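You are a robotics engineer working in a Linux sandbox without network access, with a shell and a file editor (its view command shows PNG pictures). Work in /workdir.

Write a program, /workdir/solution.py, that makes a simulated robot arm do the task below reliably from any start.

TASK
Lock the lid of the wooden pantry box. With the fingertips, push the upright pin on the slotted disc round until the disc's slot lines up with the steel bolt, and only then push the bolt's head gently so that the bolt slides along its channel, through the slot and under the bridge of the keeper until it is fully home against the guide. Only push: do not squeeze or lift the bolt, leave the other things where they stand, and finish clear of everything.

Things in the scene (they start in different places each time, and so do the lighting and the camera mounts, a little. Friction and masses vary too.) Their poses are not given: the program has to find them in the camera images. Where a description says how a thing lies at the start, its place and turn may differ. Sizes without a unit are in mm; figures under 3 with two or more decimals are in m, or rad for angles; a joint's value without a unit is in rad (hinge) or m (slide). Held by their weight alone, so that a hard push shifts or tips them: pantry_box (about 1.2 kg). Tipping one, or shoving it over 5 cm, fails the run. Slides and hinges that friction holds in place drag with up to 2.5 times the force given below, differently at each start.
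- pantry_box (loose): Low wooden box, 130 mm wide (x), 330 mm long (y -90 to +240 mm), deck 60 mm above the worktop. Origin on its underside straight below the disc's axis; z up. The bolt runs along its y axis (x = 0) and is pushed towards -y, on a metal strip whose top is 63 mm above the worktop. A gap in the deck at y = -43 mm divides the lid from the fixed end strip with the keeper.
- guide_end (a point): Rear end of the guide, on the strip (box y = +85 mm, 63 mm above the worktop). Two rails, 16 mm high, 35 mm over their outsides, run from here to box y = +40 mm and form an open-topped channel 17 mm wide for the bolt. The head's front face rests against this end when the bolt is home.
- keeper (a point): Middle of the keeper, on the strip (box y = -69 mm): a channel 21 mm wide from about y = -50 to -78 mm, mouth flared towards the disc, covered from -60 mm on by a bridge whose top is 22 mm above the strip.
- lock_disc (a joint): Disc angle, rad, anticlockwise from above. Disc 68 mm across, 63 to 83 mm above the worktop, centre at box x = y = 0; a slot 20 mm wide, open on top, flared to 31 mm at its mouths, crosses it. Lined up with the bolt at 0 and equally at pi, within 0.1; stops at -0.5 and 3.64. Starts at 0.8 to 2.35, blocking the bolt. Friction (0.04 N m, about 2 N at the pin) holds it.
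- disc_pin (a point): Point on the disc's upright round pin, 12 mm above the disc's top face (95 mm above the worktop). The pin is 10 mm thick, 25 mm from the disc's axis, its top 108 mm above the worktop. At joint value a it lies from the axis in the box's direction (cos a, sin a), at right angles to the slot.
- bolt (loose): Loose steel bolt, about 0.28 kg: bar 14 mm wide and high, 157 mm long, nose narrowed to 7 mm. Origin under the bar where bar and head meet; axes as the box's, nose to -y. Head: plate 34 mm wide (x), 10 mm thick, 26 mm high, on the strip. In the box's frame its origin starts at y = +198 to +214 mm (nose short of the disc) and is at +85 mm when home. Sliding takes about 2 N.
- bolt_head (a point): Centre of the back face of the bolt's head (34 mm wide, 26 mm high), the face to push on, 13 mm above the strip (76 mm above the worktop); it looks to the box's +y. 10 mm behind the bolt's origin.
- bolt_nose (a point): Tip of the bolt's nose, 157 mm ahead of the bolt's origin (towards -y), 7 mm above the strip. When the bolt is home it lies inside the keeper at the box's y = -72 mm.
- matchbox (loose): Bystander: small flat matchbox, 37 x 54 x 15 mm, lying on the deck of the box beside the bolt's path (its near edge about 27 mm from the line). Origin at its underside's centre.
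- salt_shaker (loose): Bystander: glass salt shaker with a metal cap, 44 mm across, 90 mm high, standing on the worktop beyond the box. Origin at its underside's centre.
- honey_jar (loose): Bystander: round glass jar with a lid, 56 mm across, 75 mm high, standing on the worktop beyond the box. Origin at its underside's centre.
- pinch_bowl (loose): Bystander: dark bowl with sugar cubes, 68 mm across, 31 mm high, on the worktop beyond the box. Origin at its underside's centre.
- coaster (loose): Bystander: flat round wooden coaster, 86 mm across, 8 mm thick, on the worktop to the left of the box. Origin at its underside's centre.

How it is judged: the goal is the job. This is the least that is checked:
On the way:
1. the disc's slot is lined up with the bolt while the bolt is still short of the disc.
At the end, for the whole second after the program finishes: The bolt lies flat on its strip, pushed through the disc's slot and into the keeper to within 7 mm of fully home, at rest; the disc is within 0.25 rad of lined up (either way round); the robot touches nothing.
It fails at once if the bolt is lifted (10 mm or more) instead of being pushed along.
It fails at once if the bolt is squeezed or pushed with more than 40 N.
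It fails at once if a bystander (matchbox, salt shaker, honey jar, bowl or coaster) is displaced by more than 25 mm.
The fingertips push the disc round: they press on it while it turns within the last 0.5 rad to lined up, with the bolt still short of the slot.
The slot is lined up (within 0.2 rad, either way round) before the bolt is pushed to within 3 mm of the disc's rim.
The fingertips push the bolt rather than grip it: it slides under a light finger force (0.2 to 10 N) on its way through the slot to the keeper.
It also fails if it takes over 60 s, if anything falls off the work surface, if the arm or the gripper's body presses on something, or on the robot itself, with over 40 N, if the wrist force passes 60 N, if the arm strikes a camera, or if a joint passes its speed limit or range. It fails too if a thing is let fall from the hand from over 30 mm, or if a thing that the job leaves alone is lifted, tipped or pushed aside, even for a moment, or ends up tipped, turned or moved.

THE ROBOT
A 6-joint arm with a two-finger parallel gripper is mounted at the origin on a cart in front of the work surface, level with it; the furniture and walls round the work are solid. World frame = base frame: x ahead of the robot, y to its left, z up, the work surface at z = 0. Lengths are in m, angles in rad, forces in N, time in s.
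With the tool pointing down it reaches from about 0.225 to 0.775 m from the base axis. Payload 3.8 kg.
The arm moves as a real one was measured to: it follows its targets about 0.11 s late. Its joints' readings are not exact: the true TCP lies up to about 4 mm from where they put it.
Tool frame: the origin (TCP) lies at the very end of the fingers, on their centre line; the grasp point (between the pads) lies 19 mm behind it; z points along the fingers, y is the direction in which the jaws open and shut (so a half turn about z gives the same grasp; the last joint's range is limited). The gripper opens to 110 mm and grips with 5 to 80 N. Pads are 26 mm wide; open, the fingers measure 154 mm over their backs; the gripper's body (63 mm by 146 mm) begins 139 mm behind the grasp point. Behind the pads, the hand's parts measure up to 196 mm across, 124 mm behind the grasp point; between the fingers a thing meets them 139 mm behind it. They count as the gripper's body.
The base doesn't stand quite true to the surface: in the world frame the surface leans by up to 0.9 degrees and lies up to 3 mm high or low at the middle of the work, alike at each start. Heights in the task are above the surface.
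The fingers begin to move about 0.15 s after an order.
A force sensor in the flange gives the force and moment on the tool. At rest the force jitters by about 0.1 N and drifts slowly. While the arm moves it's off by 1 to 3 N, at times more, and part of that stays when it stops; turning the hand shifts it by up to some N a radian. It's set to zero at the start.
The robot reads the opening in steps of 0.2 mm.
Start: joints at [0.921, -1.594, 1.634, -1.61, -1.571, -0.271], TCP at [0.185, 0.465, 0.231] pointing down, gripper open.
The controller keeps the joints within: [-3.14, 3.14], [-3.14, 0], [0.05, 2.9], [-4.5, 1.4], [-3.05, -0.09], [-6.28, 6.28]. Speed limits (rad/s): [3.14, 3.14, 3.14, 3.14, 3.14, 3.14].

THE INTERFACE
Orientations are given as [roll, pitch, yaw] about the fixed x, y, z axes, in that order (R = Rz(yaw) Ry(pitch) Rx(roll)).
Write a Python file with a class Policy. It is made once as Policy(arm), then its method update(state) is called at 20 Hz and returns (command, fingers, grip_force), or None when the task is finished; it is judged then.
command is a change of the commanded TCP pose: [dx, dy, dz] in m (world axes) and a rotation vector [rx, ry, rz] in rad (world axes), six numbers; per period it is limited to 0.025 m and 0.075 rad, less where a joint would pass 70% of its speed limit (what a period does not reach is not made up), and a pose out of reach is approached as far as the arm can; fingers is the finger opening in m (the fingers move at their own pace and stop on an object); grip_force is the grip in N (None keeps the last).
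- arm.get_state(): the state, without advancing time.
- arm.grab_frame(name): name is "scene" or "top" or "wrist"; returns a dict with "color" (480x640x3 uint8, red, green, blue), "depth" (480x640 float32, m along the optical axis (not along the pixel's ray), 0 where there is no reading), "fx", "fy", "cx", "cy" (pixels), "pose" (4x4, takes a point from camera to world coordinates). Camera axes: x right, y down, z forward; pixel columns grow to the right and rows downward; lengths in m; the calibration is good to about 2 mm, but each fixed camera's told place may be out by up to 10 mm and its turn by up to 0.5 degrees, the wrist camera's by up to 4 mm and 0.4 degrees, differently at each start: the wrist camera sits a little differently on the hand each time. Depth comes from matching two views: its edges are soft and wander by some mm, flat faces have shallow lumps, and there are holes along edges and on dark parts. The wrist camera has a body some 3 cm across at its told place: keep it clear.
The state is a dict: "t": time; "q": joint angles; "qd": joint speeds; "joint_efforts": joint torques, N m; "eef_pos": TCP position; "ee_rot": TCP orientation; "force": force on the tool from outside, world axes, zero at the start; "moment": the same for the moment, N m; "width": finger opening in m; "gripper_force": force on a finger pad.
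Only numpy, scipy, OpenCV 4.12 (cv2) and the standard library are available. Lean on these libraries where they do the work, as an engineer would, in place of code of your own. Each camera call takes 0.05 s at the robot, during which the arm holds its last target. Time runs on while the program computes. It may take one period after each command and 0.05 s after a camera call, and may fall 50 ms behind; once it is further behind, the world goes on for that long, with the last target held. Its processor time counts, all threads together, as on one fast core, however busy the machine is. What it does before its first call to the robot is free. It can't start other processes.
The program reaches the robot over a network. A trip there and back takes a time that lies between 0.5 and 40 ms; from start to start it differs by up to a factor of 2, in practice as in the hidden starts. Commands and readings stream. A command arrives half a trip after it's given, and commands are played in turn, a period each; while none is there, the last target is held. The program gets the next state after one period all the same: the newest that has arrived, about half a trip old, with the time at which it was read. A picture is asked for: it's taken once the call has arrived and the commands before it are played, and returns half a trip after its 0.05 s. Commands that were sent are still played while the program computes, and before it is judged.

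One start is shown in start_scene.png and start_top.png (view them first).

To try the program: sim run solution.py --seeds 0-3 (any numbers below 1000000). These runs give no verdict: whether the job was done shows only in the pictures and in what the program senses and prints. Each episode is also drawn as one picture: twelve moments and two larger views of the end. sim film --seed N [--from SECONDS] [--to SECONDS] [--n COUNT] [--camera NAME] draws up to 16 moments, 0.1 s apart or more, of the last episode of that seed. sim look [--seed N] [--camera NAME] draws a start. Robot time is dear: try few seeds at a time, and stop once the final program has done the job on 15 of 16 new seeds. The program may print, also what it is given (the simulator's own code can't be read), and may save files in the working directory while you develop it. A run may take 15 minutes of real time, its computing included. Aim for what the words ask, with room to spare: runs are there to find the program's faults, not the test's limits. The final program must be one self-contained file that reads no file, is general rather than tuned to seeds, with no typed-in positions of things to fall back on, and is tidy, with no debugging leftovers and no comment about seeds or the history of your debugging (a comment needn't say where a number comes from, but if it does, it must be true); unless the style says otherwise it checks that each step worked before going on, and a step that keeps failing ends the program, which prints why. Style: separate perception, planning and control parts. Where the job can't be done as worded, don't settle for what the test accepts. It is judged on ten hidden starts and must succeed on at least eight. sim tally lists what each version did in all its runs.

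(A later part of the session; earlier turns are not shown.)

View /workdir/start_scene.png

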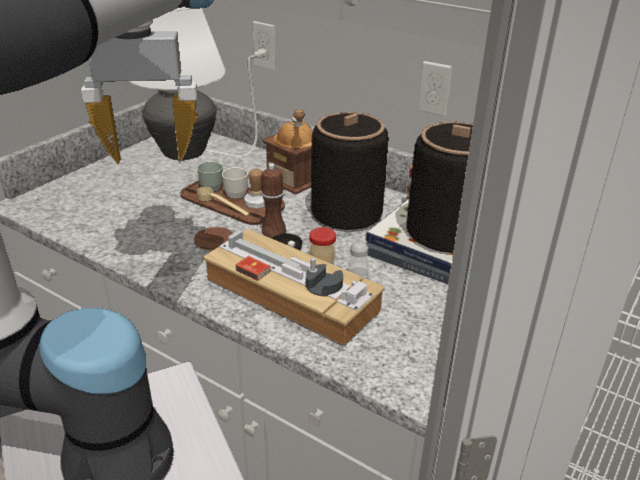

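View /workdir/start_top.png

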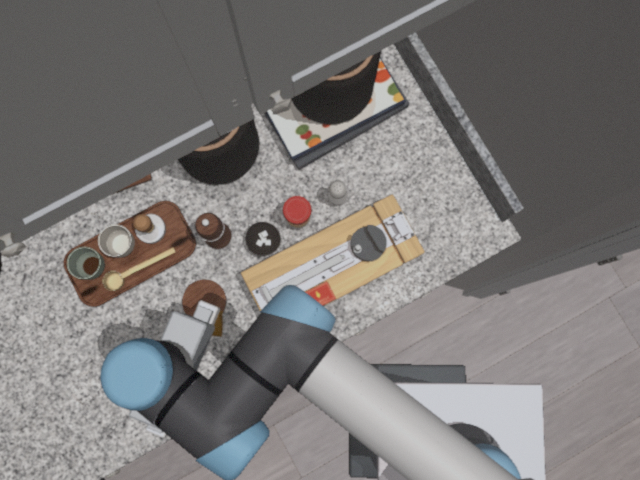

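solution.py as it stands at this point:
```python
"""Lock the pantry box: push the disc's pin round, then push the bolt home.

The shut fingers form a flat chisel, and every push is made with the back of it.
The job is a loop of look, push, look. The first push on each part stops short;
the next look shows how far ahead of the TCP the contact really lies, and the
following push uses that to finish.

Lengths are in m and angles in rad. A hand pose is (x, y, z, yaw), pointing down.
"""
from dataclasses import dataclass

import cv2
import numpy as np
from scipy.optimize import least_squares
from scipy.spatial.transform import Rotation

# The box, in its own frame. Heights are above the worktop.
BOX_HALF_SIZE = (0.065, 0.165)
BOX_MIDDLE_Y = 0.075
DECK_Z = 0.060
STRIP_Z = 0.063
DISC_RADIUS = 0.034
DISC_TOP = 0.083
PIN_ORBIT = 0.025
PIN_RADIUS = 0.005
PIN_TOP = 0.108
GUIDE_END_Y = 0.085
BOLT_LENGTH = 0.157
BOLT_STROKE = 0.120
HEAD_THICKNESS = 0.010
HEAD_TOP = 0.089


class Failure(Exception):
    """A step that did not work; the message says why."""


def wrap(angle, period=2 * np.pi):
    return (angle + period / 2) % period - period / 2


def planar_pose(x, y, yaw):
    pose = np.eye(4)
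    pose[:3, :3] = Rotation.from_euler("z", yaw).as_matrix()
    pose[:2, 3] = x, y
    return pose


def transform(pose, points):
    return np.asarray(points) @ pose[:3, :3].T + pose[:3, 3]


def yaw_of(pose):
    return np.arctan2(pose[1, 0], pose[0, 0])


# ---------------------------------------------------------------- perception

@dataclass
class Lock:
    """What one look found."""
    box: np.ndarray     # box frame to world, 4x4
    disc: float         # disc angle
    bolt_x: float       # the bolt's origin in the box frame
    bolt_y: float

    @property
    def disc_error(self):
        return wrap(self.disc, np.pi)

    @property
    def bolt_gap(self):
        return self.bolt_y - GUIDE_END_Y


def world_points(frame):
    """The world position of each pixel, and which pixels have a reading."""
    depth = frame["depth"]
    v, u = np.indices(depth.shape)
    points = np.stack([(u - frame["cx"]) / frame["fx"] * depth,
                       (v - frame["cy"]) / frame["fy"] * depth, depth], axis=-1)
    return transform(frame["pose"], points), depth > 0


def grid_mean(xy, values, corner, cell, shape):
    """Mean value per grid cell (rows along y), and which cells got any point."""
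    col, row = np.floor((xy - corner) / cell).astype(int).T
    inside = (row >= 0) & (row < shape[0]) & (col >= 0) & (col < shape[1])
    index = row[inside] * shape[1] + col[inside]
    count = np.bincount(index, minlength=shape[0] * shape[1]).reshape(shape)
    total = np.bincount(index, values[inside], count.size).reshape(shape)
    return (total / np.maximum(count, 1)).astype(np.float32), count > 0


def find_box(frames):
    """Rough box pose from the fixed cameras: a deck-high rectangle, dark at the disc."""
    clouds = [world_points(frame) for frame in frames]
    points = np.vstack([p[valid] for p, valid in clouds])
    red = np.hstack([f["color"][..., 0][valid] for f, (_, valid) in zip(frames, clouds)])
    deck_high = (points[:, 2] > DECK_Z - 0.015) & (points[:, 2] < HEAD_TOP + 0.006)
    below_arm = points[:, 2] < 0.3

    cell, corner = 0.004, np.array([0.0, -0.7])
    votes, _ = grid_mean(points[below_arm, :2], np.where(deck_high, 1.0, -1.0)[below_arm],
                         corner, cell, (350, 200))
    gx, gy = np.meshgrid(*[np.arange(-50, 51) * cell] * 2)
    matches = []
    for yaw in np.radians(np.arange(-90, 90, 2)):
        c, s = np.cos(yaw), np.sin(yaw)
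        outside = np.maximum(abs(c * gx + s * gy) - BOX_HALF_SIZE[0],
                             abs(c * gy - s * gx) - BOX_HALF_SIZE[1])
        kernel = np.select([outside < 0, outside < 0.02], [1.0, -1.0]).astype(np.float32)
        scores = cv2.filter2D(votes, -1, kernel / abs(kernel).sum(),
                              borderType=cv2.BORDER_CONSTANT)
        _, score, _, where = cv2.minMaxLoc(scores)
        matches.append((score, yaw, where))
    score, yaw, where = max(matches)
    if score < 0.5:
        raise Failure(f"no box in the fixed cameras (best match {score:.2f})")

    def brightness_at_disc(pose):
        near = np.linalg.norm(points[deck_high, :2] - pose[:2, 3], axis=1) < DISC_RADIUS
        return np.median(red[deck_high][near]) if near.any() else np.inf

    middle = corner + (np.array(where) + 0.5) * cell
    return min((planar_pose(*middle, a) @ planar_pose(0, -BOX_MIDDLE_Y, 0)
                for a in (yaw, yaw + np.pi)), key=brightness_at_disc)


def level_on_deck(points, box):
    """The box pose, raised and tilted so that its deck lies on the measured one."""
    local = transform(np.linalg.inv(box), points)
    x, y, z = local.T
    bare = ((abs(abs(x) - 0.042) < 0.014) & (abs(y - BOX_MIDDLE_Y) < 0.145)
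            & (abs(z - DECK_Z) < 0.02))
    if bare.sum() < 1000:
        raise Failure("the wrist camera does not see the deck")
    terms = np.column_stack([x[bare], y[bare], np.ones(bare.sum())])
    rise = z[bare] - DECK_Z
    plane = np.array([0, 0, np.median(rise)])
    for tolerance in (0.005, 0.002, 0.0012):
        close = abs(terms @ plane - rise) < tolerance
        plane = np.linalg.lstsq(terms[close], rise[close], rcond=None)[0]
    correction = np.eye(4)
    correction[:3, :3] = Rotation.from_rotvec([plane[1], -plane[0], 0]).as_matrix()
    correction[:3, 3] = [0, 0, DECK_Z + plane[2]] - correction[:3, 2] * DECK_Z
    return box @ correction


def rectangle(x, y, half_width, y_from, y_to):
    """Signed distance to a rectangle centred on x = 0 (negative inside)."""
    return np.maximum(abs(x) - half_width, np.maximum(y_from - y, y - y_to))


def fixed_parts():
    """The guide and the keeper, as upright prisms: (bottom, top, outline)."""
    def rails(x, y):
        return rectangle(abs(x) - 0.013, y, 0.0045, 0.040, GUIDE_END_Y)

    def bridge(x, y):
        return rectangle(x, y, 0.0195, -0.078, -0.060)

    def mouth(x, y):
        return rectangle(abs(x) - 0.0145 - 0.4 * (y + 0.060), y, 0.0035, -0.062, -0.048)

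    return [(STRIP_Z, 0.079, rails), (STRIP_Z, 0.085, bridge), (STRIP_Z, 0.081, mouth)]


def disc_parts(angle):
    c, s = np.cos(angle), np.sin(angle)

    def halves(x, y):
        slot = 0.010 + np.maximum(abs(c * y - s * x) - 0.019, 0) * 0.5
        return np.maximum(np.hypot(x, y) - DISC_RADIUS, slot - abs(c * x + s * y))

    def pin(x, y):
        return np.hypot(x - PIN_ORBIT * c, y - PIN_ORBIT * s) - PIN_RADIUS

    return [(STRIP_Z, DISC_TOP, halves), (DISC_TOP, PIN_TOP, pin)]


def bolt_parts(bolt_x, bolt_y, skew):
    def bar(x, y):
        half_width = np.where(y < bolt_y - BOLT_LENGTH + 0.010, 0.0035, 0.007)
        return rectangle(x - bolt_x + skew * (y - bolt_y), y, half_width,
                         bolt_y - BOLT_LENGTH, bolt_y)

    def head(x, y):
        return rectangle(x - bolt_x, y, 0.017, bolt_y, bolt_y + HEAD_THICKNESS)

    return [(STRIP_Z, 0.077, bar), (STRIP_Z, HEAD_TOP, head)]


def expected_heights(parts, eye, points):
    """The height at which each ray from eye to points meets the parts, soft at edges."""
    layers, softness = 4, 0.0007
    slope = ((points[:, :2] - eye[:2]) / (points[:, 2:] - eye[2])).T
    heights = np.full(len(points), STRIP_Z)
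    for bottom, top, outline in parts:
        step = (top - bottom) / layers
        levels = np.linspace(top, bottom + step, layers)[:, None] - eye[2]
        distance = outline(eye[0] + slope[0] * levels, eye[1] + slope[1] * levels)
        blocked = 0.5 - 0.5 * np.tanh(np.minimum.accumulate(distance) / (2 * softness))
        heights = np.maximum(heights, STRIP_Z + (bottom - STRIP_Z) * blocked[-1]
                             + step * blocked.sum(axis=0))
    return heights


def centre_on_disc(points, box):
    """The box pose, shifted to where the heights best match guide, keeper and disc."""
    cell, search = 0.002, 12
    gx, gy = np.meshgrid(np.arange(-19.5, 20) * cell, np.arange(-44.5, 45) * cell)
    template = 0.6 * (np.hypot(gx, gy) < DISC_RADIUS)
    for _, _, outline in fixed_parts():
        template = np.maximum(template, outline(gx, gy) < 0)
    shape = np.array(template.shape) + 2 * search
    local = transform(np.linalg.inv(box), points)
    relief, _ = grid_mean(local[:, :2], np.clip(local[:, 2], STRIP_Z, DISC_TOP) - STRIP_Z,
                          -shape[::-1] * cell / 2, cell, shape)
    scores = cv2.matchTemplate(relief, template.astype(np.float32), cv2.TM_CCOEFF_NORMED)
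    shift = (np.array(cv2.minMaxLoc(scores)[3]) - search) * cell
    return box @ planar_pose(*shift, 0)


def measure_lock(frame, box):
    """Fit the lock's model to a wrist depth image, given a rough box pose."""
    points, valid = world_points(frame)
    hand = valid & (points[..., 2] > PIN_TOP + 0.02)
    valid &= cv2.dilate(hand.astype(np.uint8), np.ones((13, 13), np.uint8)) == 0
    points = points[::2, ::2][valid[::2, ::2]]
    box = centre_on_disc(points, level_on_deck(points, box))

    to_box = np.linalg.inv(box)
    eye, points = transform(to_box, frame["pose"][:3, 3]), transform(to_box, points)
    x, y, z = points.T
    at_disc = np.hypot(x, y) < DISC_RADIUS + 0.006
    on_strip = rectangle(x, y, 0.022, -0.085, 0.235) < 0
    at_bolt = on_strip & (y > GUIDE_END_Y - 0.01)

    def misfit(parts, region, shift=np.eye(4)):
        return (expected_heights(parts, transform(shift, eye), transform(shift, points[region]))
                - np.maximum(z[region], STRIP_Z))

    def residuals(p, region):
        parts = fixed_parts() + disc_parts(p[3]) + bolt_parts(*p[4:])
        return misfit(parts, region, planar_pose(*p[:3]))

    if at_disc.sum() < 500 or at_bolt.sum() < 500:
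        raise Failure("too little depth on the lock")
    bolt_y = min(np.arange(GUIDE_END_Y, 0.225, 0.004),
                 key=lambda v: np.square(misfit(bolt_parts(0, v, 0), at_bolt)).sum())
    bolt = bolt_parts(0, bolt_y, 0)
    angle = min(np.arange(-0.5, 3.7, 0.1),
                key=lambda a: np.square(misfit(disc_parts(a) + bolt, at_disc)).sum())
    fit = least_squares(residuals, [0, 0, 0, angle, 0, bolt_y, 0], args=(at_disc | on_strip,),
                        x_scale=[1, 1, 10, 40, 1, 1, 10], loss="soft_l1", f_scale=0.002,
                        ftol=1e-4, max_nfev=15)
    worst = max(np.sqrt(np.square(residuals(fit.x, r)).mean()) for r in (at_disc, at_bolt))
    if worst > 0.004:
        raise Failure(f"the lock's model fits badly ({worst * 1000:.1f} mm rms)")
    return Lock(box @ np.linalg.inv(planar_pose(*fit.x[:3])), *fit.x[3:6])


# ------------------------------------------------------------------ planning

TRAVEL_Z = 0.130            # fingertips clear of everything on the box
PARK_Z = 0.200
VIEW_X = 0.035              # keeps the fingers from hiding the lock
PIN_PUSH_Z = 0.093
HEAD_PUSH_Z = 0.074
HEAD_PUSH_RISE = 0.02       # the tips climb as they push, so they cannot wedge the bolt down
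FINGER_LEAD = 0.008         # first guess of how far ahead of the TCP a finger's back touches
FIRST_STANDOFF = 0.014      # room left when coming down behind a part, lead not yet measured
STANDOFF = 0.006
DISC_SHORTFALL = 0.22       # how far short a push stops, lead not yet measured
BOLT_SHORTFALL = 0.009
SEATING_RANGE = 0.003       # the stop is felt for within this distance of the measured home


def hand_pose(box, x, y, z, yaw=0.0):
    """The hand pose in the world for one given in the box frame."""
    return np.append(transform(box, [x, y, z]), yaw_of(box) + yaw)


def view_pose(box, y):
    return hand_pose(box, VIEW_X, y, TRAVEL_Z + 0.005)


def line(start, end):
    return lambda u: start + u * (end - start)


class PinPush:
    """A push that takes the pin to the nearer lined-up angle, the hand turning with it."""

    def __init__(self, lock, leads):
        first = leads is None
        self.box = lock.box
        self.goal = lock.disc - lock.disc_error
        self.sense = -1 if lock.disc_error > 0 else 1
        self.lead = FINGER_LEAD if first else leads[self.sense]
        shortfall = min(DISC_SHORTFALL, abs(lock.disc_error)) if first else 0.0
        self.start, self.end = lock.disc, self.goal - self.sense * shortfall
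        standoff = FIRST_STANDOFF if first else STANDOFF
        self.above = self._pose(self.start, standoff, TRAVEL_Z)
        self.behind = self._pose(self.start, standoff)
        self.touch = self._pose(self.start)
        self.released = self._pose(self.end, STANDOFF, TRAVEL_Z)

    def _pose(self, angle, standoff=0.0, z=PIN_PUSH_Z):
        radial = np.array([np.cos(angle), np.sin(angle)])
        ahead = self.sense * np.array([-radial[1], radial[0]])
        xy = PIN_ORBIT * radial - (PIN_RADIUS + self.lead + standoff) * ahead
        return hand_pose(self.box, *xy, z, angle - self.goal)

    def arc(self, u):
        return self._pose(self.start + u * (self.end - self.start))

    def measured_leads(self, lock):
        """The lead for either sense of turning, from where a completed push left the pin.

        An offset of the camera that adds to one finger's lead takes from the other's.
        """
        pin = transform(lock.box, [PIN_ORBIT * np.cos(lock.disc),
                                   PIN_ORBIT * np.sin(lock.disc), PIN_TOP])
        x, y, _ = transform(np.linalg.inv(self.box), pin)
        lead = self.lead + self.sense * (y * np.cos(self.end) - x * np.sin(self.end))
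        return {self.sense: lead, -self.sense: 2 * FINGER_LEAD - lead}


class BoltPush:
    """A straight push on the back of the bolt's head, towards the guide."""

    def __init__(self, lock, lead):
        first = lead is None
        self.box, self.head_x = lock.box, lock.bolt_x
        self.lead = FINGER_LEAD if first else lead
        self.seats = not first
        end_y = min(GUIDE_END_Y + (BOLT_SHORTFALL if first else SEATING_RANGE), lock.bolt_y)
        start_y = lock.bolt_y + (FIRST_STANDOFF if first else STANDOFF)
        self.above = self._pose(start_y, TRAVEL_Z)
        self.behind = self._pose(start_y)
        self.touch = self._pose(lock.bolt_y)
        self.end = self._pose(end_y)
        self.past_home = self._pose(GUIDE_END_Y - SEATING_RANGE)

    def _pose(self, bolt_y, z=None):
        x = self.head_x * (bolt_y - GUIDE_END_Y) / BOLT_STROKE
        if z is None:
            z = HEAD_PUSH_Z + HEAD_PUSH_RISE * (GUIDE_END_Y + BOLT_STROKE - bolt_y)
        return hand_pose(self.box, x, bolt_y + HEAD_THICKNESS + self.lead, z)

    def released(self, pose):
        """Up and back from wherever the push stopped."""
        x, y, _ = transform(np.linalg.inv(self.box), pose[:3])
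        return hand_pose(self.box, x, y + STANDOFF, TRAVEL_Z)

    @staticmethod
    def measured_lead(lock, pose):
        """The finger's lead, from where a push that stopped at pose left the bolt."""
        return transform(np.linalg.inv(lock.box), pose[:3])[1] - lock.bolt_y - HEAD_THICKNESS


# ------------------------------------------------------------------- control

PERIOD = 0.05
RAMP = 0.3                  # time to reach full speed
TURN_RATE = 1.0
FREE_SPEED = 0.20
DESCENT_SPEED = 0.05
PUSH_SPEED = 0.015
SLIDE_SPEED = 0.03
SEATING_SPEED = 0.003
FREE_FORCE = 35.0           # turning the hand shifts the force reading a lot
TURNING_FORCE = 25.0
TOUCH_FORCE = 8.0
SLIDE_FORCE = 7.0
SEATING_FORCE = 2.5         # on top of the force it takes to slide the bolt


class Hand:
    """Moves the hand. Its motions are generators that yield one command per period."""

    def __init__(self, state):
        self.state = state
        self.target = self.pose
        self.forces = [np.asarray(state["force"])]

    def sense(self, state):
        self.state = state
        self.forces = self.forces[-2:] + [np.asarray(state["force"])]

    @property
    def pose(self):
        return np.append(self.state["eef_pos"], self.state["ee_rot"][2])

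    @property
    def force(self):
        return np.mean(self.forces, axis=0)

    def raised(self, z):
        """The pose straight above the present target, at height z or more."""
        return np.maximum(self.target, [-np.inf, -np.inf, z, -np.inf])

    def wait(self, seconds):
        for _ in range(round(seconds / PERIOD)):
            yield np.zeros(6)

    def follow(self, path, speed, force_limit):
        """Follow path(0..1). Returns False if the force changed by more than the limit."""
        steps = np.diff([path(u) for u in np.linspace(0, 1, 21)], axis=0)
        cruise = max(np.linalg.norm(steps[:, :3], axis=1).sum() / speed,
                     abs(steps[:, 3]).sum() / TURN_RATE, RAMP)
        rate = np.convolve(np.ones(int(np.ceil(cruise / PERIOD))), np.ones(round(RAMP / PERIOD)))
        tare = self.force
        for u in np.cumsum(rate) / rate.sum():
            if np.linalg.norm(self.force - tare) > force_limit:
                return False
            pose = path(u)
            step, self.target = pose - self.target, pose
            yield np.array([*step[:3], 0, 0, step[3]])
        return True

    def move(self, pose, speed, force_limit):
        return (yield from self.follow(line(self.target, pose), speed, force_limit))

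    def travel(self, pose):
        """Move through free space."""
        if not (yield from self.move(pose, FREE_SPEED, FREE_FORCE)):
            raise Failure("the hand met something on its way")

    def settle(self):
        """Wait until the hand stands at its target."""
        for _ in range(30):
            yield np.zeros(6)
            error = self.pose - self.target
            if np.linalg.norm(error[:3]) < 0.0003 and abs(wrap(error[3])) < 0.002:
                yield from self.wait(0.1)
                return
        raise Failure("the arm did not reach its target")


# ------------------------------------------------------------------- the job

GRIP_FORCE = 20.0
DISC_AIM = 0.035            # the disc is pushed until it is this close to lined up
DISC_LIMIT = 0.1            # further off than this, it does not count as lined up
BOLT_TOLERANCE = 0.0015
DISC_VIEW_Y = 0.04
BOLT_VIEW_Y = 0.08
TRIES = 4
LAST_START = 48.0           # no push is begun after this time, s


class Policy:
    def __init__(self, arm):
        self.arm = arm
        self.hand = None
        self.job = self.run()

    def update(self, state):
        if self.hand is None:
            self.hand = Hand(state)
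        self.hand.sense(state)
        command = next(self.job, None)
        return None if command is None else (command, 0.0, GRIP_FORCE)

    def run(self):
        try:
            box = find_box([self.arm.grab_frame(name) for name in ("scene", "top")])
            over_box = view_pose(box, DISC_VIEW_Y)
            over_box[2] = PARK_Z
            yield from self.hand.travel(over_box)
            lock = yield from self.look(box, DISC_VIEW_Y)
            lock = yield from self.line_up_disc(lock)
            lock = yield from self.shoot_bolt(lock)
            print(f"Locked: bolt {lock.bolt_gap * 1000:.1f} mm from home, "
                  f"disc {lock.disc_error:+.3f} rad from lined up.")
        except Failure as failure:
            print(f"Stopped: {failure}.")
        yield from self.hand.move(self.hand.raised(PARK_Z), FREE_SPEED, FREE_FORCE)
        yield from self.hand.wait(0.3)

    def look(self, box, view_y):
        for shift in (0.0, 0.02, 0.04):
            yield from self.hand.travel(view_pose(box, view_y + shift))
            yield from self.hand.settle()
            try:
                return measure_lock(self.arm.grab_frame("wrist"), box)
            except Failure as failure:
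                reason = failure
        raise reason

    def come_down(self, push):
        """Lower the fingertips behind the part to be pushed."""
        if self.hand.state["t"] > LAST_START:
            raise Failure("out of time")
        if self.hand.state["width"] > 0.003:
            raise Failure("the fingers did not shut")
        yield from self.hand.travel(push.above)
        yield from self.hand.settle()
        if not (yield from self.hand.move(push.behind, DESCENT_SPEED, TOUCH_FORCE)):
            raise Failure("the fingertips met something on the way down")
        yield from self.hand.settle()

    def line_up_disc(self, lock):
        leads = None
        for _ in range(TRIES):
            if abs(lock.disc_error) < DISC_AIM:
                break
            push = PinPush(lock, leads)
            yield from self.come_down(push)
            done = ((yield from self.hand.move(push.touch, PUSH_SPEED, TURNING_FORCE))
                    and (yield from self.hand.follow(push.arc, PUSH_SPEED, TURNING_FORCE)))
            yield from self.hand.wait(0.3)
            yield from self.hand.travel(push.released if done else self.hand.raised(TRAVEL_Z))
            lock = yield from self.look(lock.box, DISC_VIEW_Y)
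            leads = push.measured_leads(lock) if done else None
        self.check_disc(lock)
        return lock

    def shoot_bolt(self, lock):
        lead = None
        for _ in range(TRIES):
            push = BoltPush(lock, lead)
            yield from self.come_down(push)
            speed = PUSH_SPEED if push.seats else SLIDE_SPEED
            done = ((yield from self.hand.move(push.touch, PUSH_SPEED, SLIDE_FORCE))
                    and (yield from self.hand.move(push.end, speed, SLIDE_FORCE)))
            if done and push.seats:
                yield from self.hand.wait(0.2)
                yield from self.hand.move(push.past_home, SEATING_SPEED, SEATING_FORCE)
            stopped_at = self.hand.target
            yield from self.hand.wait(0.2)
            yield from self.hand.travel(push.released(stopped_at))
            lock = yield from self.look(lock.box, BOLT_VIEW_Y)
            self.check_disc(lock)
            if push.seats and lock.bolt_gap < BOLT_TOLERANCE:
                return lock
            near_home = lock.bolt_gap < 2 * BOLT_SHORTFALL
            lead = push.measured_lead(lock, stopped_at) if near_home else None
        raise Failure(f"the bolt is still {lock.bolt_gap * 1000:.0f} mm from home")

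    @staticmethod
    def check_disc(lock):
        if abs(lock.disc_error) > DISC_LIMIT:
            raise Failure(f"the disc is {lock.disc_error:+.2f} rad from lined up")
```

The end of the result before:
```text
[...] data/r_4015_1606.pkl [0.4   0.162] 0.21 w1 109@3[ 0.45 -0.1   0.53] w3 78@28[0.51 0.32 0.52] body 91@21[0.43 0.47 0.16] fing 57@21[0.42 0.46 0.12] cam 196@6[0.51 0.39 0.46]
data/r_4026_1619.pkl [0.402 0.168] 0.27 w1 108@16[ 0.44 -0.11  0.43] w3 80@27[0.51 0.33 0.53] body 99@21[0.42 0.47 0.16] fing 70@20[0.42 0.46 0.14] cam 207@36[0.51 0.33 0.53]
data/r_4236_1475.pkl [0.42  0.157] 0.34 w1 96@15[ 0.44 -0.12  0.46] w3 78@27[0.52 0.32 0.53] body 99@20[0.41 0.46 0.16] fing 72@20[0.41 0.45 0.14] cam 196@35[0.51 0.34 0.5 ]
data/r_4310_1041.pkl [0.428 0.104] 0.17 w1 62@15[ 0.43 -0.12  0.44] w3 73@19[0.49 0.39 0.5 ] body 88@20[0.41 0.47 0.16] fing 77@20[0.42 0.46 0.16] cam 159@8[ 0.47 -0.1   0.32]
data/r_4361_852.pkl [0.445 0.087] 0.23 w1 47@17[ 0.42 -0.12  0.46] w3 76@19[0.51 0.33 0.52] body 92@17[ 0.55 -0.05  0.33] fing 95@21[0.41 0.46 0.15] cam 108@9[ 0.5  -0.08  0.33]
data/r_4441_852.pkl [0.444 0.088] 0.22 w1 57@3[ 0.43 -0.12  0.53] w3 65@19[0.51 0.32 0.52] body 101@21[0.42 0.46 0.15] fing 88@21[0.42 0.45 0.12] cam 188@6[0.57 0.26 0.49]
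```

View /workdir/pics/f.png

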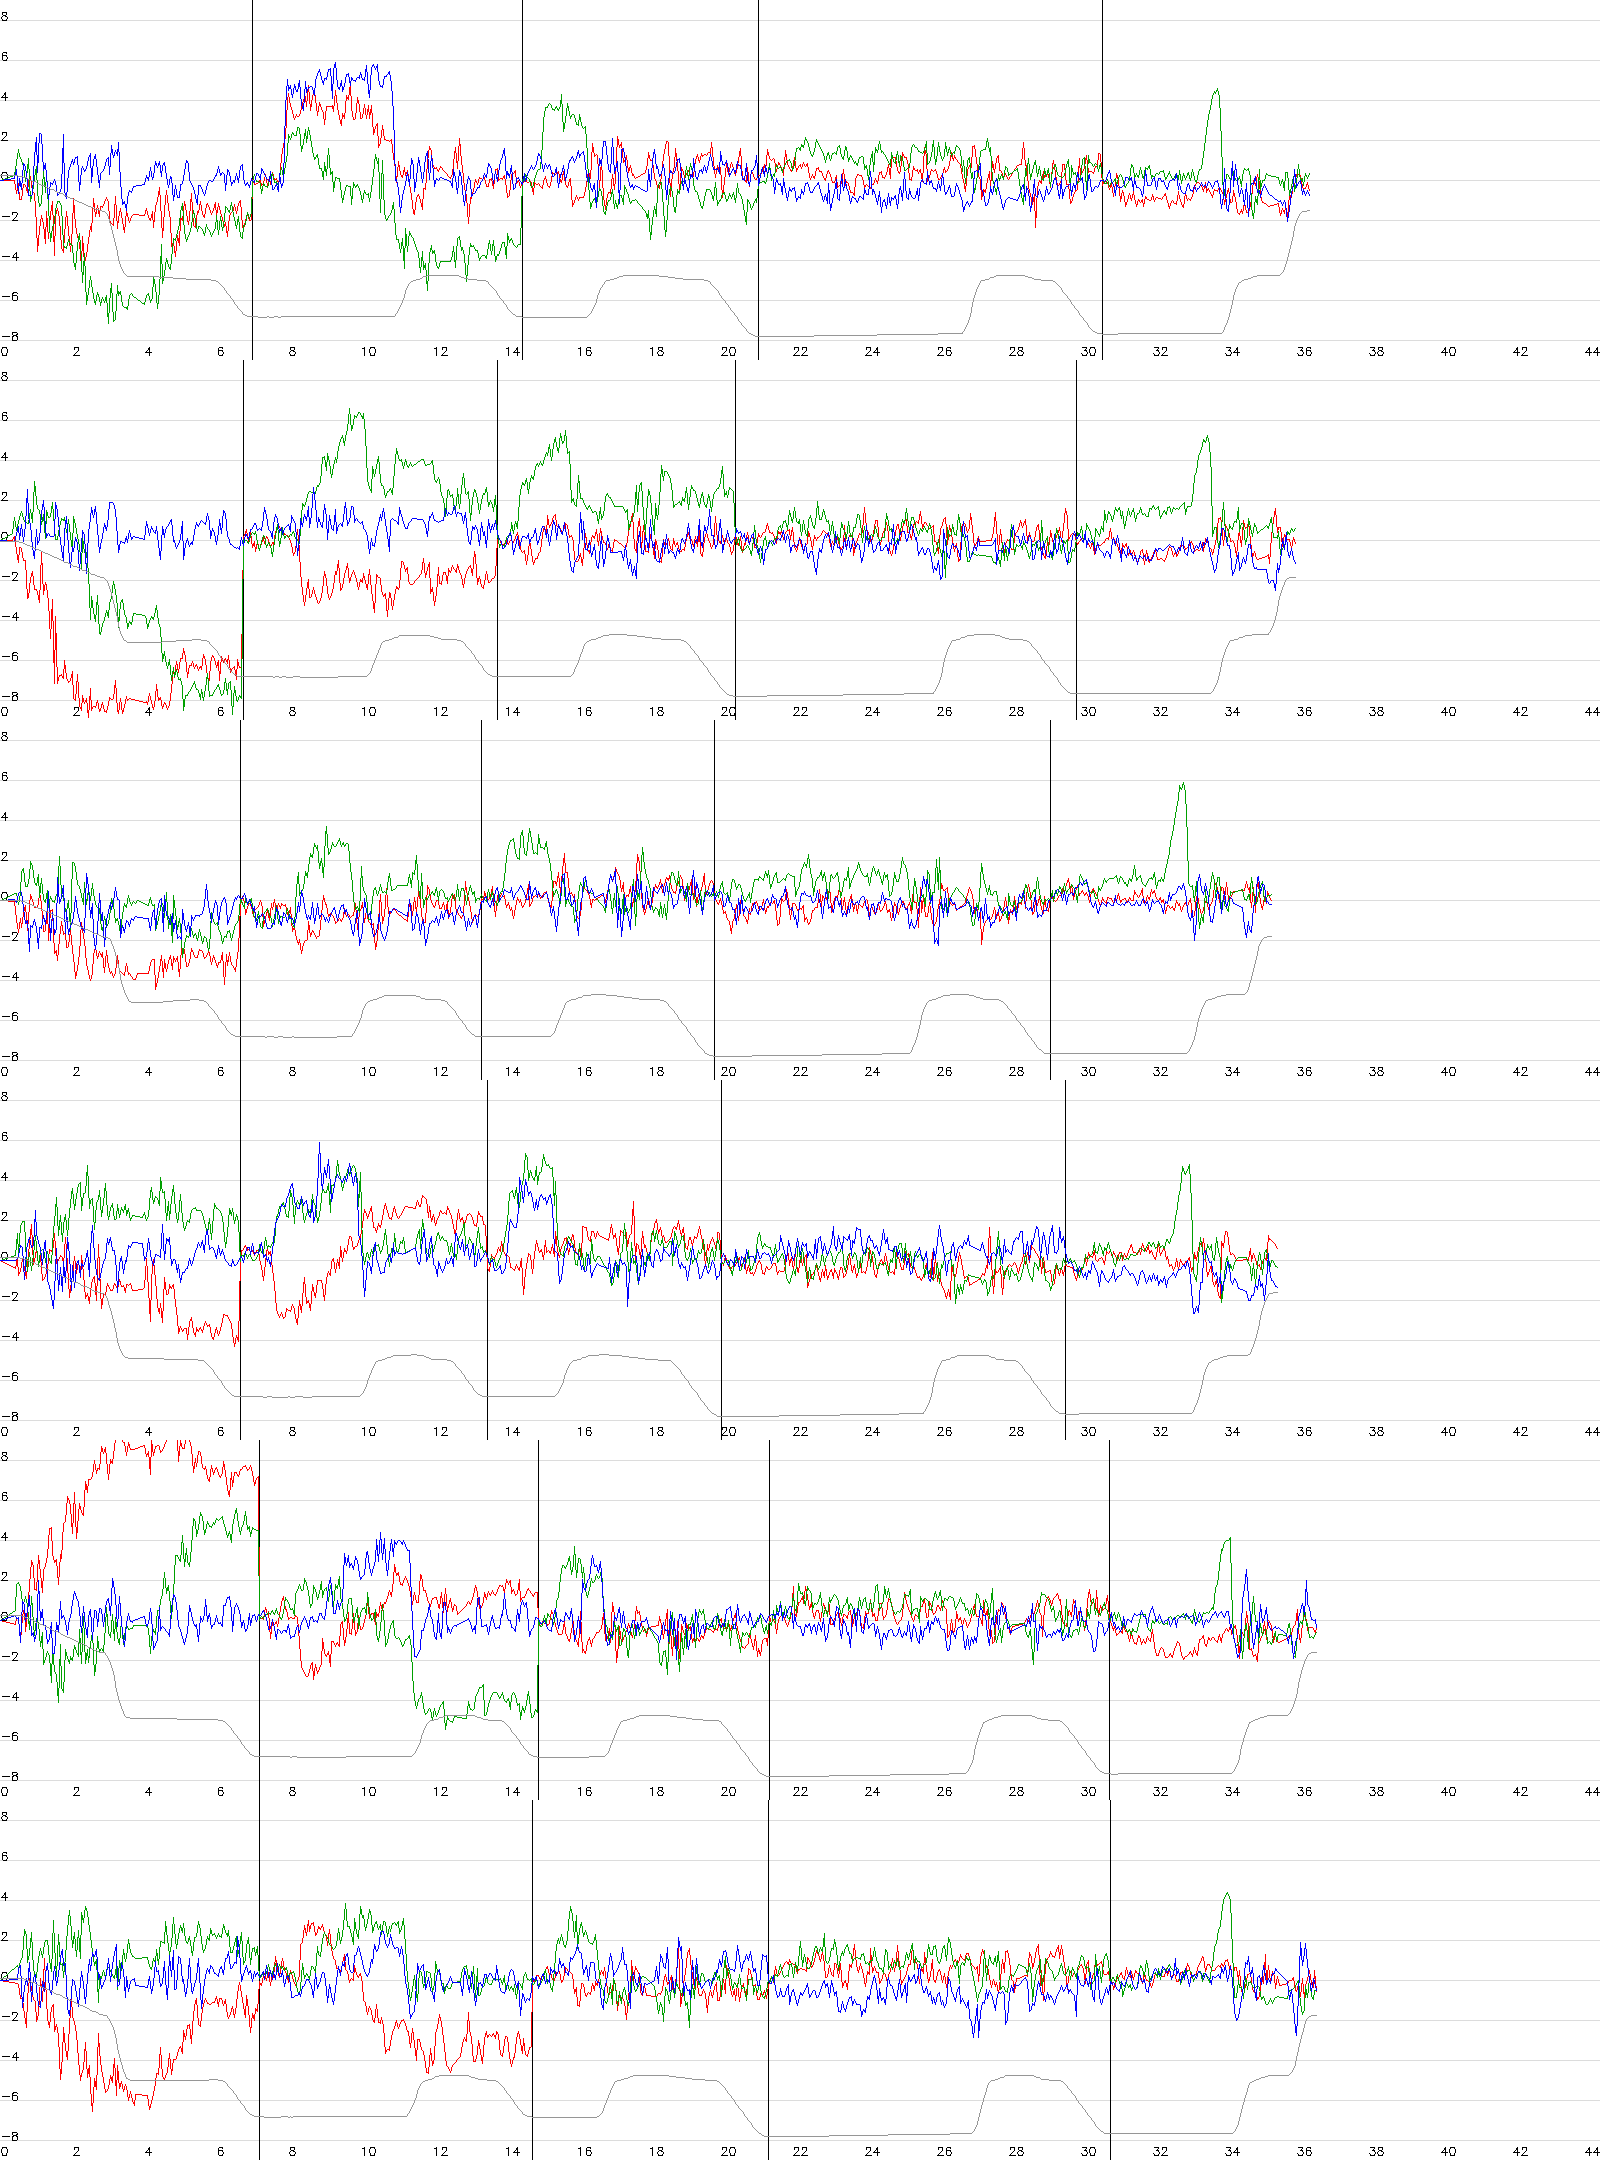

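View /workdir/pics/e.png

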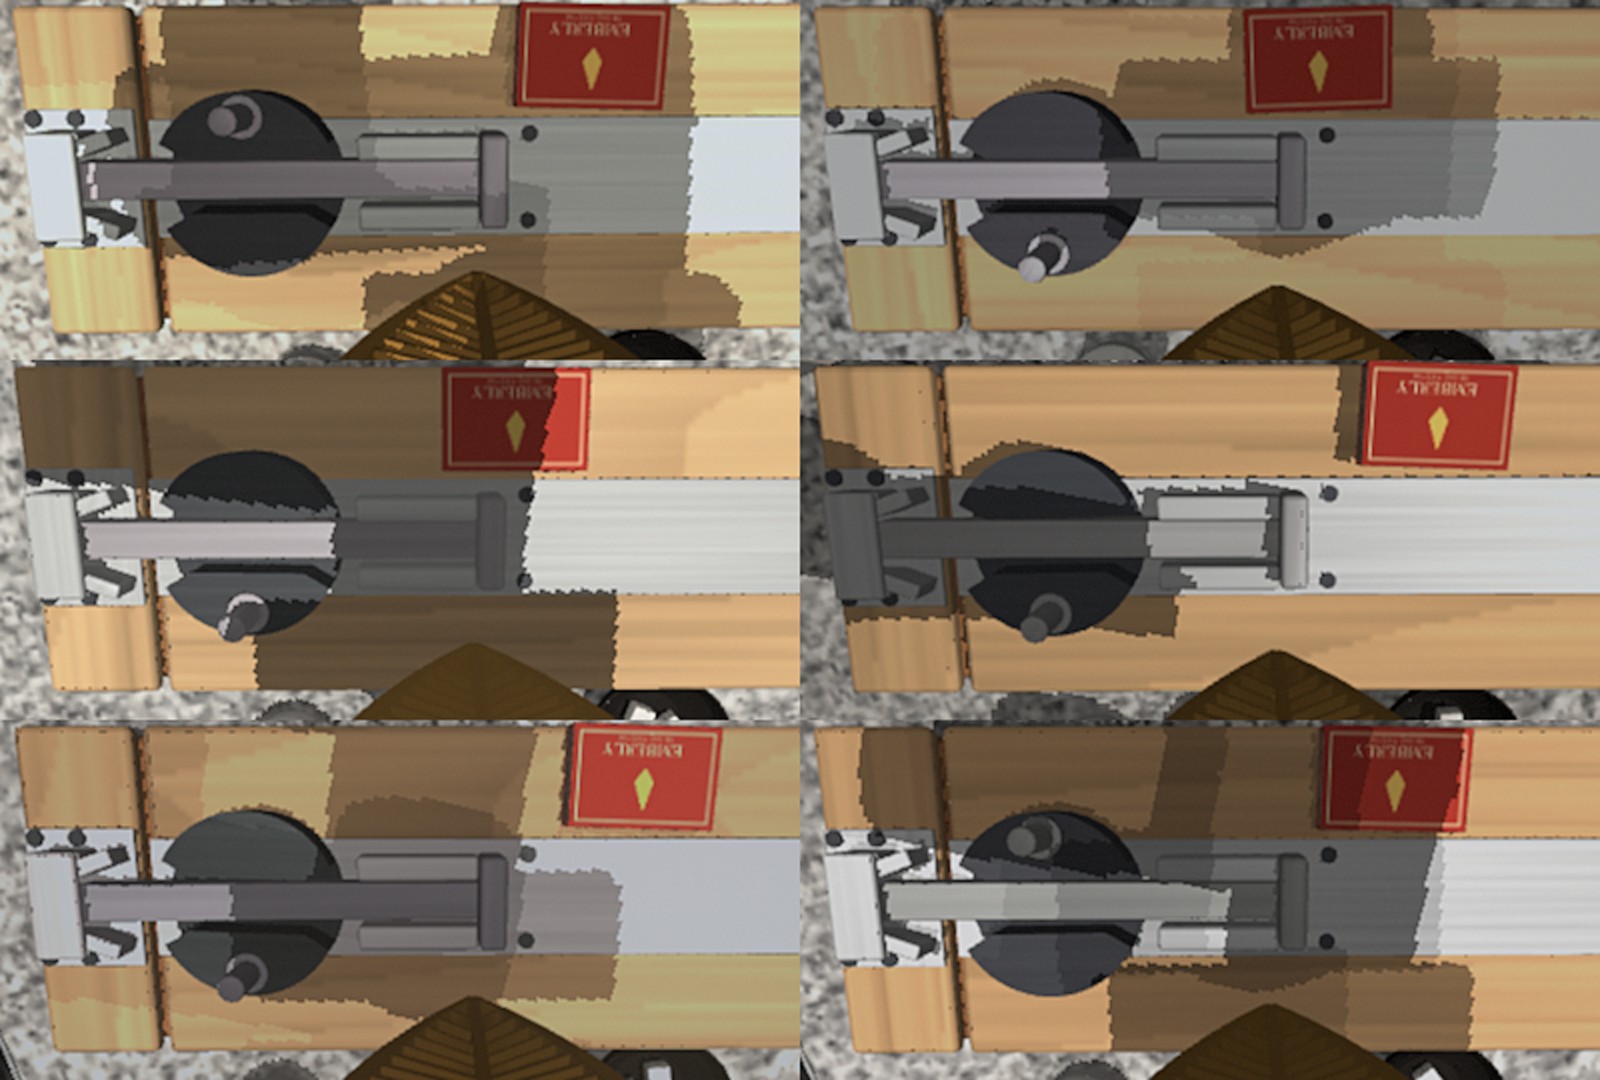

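```bash
cd /workdir; python3 - <<'E'
s=open('solution.py').read()
a='''            self.check_disc(lock)
            if push.seats and lock.bolt_gap < BOLT_TOLERANCE:
'''
assert a in s
s=s.replace(a,'''            if push.seats and lock.bolt_gap < BOLT_TOLERANCE:
                self.check_disc(lock)
''')
s=s.replace("Lengths are in m and angles in rad. A hand pose is (x, y, z, yaw), pointing down.","Units are m, rad, N and s. A hand pose is (x, y, z, yaw), pointing down.")
s=s.replace("the next look shows how far ahead of the TCP the contact really lies, and the\nfollowing push uses that to finish.","the next look shows how far ahead of the TCP the contact really lies (the lead),\nand the following push uses that to finish.")
s=s.replace("    def look(self, box, view_y):\n",'    def look(self, box, view_y):\n        """Measure the lock from above, from another spot if a picture is no good."""\n')
open('solution.py','w').write(s)
E
sed -n '/- planning/,$p' solution.py; sim run solution.py --seeds 100-107
```

```text
# ------------------------------------------------------------------ planning

TRAVEL_Z = 0.130            # fingertips clear of everything on the box
PARK_Z = 0.200
VIEW_X = 0.035              # keeps the fingers from hiding the lock
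PIN_PUSH_Z = 0.093
HEAD_PUSH_Z = 0.074
HEAD_PUSH_RISE = 0.02       # the tips climb as they push, so they cannot wedge the bolt down
FINGER_LEAD = 0.008         # first guess of how far ahead of the TCP a finger's back touches
FIRST_STANDOFF = 0.014      # room left when coming down behind a part, lead not yet measured
STANDOFF = 0.006
DISC_SHORTFALL = 0.22       # how far short a push stops, lead not yet measured
BOLT_SHORTFALL = 0.009
SEATING_RANGE = 0.003       # the stop is felt for within this distance of the measured home


def hand_pose(box, x, y, z, yaw=0.0):
    """The hand pose in the world for one given in the box frame."""
    return np.append(transform(box, [x, y, z]), yaw_of(box) + yaw)


def view_pose(box, y):
    return hand_pose(box, VIEW_X, y, TRAVEL_Z + 0.005)


def line(start, end):
    return lambda u: start + u * (end - start)


class PinPush:
    """A push that takes the pin to the nearer lined-up angle, the hand turning with it."""

    def __init__(self, lock, leads):
        first = leads is None
        self.box = lock.box
        self.goal = lock.disc - lock.disc_error
        self.sense = -1 if lock.disc_error > 0 else 1
        self.lead = FINGER_LEAD if first else leads[self.sense]
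        shortfall = min(DISC_SHORTFALL, abs(lock.disc_error)) if first else 0.0
        self.start, self.end = lock.disc, self.goal - self.sense * shortfall
        standoff = FIRST_STANDOFF if first else STANDOFF
        self.above = self._pose(self.start, standoff, TRAVEL_Z)
        self.behind = self._pose(self.start, standoff)
        self.touch = self._pose(self.start)
        self.released = self._pose(self.end, STANDOFF, TRAVEL_Z)

    def _pose(self, angle, standoff=0.0, z=PIN_PUSH_Z):
        radial = np.array([np.cos(angle), np.sin(angle)])
        ahead = self.sense * np.array([-radial[1], radial[0]])
        xy = PIN_ORBIT * radial - (PIN_RADIUS + self.lead + standoff) * ahead
        return hand_pose(self.box, *xy, z, angle - self.goal)

    def arc(self, u):
        return self._pose(self.start + u * (self.end - self.start))

    def measured_leads(self, lock):
        """The lead for either sense of turning, from where a completed push left the pin.

        An offset of the camera that adds to one finger's lead takes from the other's.
        """
        pin = transform(lock.box, [PIN_ORBIT * np.cos(lock.disc),
                                   PIN_ORBIT * np.sin(lock.disc), PIN_TOP])
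        x, y, _ = transform(np.linalg.inv(self.box), pin)
        lead = self.lead + self.sense * (y * np.cos(self.end) - x * np.sin(self.end))
        return {self.sense: lead, -self.sense: 2 * FINGER_LEAD - lead}


class BoltPush:
    """A straight push on the back of the bolt's head, towards the guide."""

    def __init__(self, lock, lead):
        first = lead is None
        self.box, self.head_x = lock.box, lock.bolt_x
        self.lead = FINGER_LEAD if first else lead
        self.seats = not first
        end_y = min(GUIDE_END_Y + (BOLT_SHORTFALL if first else SEATING_RANGE), lock.bolt_y)
        start_y = lock.bolt_y + (FIRST_STANDOFF if first else STANDOFF)
        self.above = self._pose(start_y, TRAVEL_Z)
        self.behind = self._pose(start_y)
        self.touch = self._pose(lock.bolt_y)
        self.end = self._pose(end_y)
        self.past_home = self._pose(GUIDE_END_Y - SEATING_RANGE)

    def _pose(self, bolt_y, z=None):
        x = self.head_x * (bolt_y - GUIDE_END_Y) / BOLT_STROKE
        if z is None:
            z = HEAD_PUSH_Z + HEAD_PUSH_RISE * (GUIDE_END_Y + BOLT_STROKE - bolt_y)
        return hand_pose(self.box, x, bolt_y + HEAD_THICKNESS + self.lead, z)

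    def released(self, pose):
        """Up and back from wherever the push stopped."""
        x, y, _ = transform(np.linalg.inv(self.box), pose[:3])
        return hand_pose(self.box, x, y + STANDOFF, TRAVEL_Z)

    @staticmethod
    def measured_lead(lock, pose):
        """The finger's lead, from where a push that stopped at pose left the bolt."""
        return transform(np.linalg.inv(lock.box), pose[:3])[1] - lock.bolt_y - HEAD_THICKNESS


# ------------------------------------------------------------------- control

PERIOD = 0.05
RAMP = 0.3                  # time to reach full speed
TURN_RATE = 1.0
FREE_SPEED = 0.20
DESCENT_SPEED = 0.05
PUSH_SPEED = 0.015
SLIDE_SPEED = 0.03
SEATING_SPEED = 0.003
FREE_FORCE = 35.0           # turning the hand shifts the force reading a lot
TURNING_FORCE = 25.0
TOUCH_FORCE = 8.0
SLIDE_FORCE = 7.0
SEATING_FORCE = 2.5         # on top of the force it takes to slide the bolt


class Hand:
    """Moves the hand. Its motions are generators that yield one command per period."""

    def __init__(self, state):
        self.state = state
        self.target = self.pose
        self.forces = [np.asarray(state["force"])]

    def sense(self, state):
        self.state = state
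        self.forces = self.forces[-2:] + [np.asarray(state["force"])]

    @property
    def pose(self):
        return np.append(self.state["eef_pos"], self.state["ee_rot"][2])

    @property
    def force(self):
        return np.mean(self.forces, axis=0)

    def raised(self, z):
        """The pose straight above the present target, at height z or more."""
        return np.maximum(self.target, [-np.inf, -np.inf, z, -np.inf])

    def wait(self, seconds):
        for _ in range(round(seconds / PERIOD)):
            yield np.zeros(6)

    def follow(self, path, speed, force_limit):
        """Follow path(0..1). Returns False if the force changed by more than the limit."""
        steps = np.diff([path(u) for u in np.linspace(0, 1, 21)], axis=0)
        cruise = max(np.linalg.norm(steps[:, :3], axis=1).sum() / speed,
                     abs(steps[:, 3]).sum() / TURN_RATE, RAMP)
        rate = np.convolve(np.ones(int(np.ceil(cruise / PERIOD))), np.ones(round(RAMP / PERIOD)))
        tare = self.force
        for u in np.cumsum(rate) / rate.sum():
            if np.linalg.norm(self.force - tare) > force_limit:
                return False
            pose = path(u)
            step, self.target = pose - self.target, pose
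            yield np.array([*step[:3], 0, 0, step[3]])
        return True

    def move(self, pose, speed, force_limit):
        return (yield from self.follow(line(self.target, pose), speed, force_limit))

    def travel(self, pose):
        """Move through free space."""
        if not (yield from self.move(pose, FREE_SPEED, FREE_FORCE)):
            raise Failure("the hand met something on its way")

    def settle(self):
        """Wait until the hand stands at its target."""
        for _ in range(30):
            yield np.zeros(6)
            error = self.pose - self.target
            if np.linalg.norm(error[:3]) < 0.0003 and abs(wrap(error[3])) < 0.002:
                yield from self.wait(0.1)
                return
        raise Failure("the arm did not reach its target")


# ------------------------------------------------------------------- the job

GRIP_FORCE = 20.0
DISC_AIM = 0.035            # the disc is pushed until it is this close to lined up
DISC_LIMIT = 0.1            # further off than this, it does not count as lined up
BOLT_TOLERANCE = 0.0015
DISC_VIEW_Y = 0.04
BOLT_VIEW_Y = 0.08
TRIES = 4
LAST_START = 48.0           # no push is begun after this time, s


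class Policy:
    def __init__(self, arm):
        self.arm = arm
        self.hand = None
        self.job = self.run()

    def update(self, state):
        if self.hand is None:
            self.hand = Hand(state)
        self.hand.sense(state)
        command = next(self.job, None)
        return None if command is None else (command, 0.0, GRIP_FORCE)

    def run(self):
        try:
            box = find_box([self.arm.grab_frame(name) for name in ("scene", "top")])
            over_box = view_pose(box, DISC_VIEW_Y)
            over_box[2] = PARK_Z
            yield from self.hand.travel(over_box)
            lock = yield from self.look(box, DISC_VIEW_Y)
            lock = yield from self.line_up_disc(lock)
            lock = yield from self.shoot_bolt(lock)
            print(f"Locked: bolt {lock.bolt_gap * 1000:.1f} mm from home, "
                  f"disc {lock.disc_error:+.3f} rad from lined up.")
        except Failure as failure:
            print(f"Stopped: {failure}.")
        yield from self.hand.move(self.hand.raised(PARK_Z), FREE_SPEED, FREE_FORCE)
        yield from self.hand.wait(0.3)

    def look(self, box, view_y):
        """Measure the lock from above, from another spot if a picture is no good."""
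        for shift in (0.0, 0.02, 0.04):
            yield from self.hand.travel(view_pose(box, view_y + shift))
            yield from self.hand.settle()
            try:
                return measure_lock(self.arm.grab_frame("wrist"), box)
            except Failure as failure:
                reason = failure
        raise reason

    def come_down(self, push):
        """Lower the fingertips behind the part to be pushed."""
        if self.hand.state["t"] > LAST_START:
            raise Failure("out of time")
        if self.hand.state["width"] > 0.003:
            raise Failure("the fingers did not shut")
        yield from self.hand.travel(push.above)
        yield from self.hand.settle()
        if not (yield from self.hand.move(push.behind, DESCENT_SPEED, TOUCH_FORCE)):
            raise Failure("the fingertips met something on the way down")
        yield from self.hand.settle()

    def line_up_disc(self, lock):
        leads = None
        for _ in range(TRIES):
            if abs(lock.disc_error) < DISC_AIM:
                break
            push = PinPush(lock, leads)
            yield from self.come_down(push)
            done = ((yield from self.hand.move(push.touch, PUSH_SPEED, TURNING_FORCE))
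                    and (yield from self.hand.follow(push.arc, PUSH_SPEED, TURNING_FORCE)))
            yield from self.hand.wait(0.3)
            yield from self.hand.travel(push.released if done else self.hand.raised(TRAVEL_Z))
            lock = yield from self.look(lock.box, DISC_VIEW_Y)
            leads = push.measured_leads(lock) if done else None
        self.check_disc(lock)
        return lock

    def shoot_bolt(self, lock):
        lead = None
        for _ in range(TRIES):
            push = BoltPush(lock, lead)
            yield from self.come_down(push)
            speed = PUSH_SPEED if push.seats else SLIDE_SPEED
            done = ((yield from self.hand.move(push.touch, PUSH_SPEED, SLIDE_FORCE))
                    and (yield from self.hand.move(push.end, speed, SLIDE_FORCE)))
            if done and push.seats:
                yield from self.hand.wait(0.2)
                yield from self.hand.move(push.past_home, SEATING_SPEED, SEATING_FORCE)
            stopped_at = self.hand.target
            yield from self.hand.wait(0.2)
            yield from self.hand.travel(push.released(stopped_at))
            lock = yield from self.look(lock.box, BOLT_VIEW_Y)
            if push.seats and lock.bolt_gap < BOLT_TOLERANCE:
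                self.check_disc(lock)
                return lock
            near_home = lock.bolt_gap < 2 * BOLT_SHORTFALL
            lead = push.measured_lead(lock, stopped_at) if near_home else None
        raise Failure(f"the bolt is still {lock.bolt_gap * 1000:.0f} mm from home")

    @staticmethod
    def check_disc(lock):
        if abs(lock.disc_error) > DISC_LIMIT:
            raise Failure(f"the disc is {lock.disc_error:+.2f} rad from lined up")
seed 100: ran (36.33 s, 1.18 s of it while the program computed)
  peaks (forces smoothed over 0.04 s; joint_speed as a share of its limit): {'wrist_N': 5.5, 'joint_speed': 0.44}
  printed:
    Locked: bolt -0.2 mm from home, disc +0.014 rad from lined up.
seed 101: ran (37.03 s, 1.22 s of it while the program computed)
  peaks (forces smoothed over 0.04 s; joint_speed as a share of its limit): {'wrist_N': 5.58, 'joint_speed': 0.45}
  printed:
    Locked: bolt -0.4 mm from home, disc +0.027 rad from lined up.
seed 102: ran (43.84 s, 1.27 s of it while the program computed)
  peaks (forces smoothed over 0.04 s; joint_speed as a share of its limit): {'wrist_N': 4.36, 'joint_speed': 0.41}
  printed:
    Locked: bolt -0.9 mm from home, disc +0.018 rad from lined up.
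seed 103: ran (36.79 s, 1.23 s of it while the program computed)
  peaks (forces smoothed over 0.04 s; joint_speed as a share of its limit): {'wrist_N': 4.64, 'joint_speed': 0.41}
  printed:
    Locked: bolt -1.2 mm from home, disc +0.013 rad from lined up.
seed 104: ran (36.75 s, 1.03 s of it while the program computed)
  peaks (forces smoothed over 0.04 s; joint_speed as a share of its limit): {'wrist_N': 4.77, 'joint_speed': 0.45}
  printed:
    Locked: bolt -1.3 mm from home, disc +0.022 rad from lined up.
seed 105: ran (38.53 s, 1.11 s of it while the program computed)
  peaks (forces smoothed over 0.04 s; joint_speed as a share of its limit): {'wrist_N': 6.67, 'joint_speed': 0.42}
  printed:
    Locked: bolt -1.2 mm from home, disc -0.016 rad from lined up.
seed 106: ran (36.98 s, 1.21 s of it while the program computed)
  peaks (forces smoothed over 0.04 s; joint_speed as a share of its limit): {'wrist_N': 4.22, 'joint_speed': 0.44}
  printed:
    Locked: bolt -1.1 mm from home, disc +0.006 rad from lined up.
seed 107: ran (37.29 s, 1.07 s of it while the program computed)
  peaks (forces smoothed over 0.04 s; joint_speed as a share of its limit): {'wrist_N': 4.63, 'joint_speed': 0.45}
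  printed:
    Locked: bolt -0.2 mm from home, disc -0.010 rad from lined up.
seed 100 drawn, picture: /workdir/pics/film_21_100.png
seed 101 drawn, picture: /workdir/pics/film_21_101.png
seed 102 drawn, picture: /workdir/pics/film_21_102.png
seed 103 drawn, picture: /workdir/pics/film_21_103.png
seed 104 drawn, picture: /workdir/pics/film_21_104.png
seed 105 drawn, picture: /workdir/pics/film_21_105.png
seed 106 drawn, picture: /workdir/pics/film_21_106.png
seed 107 drawn, picture: /workdir/pics/film_21_107.png
8 run
```

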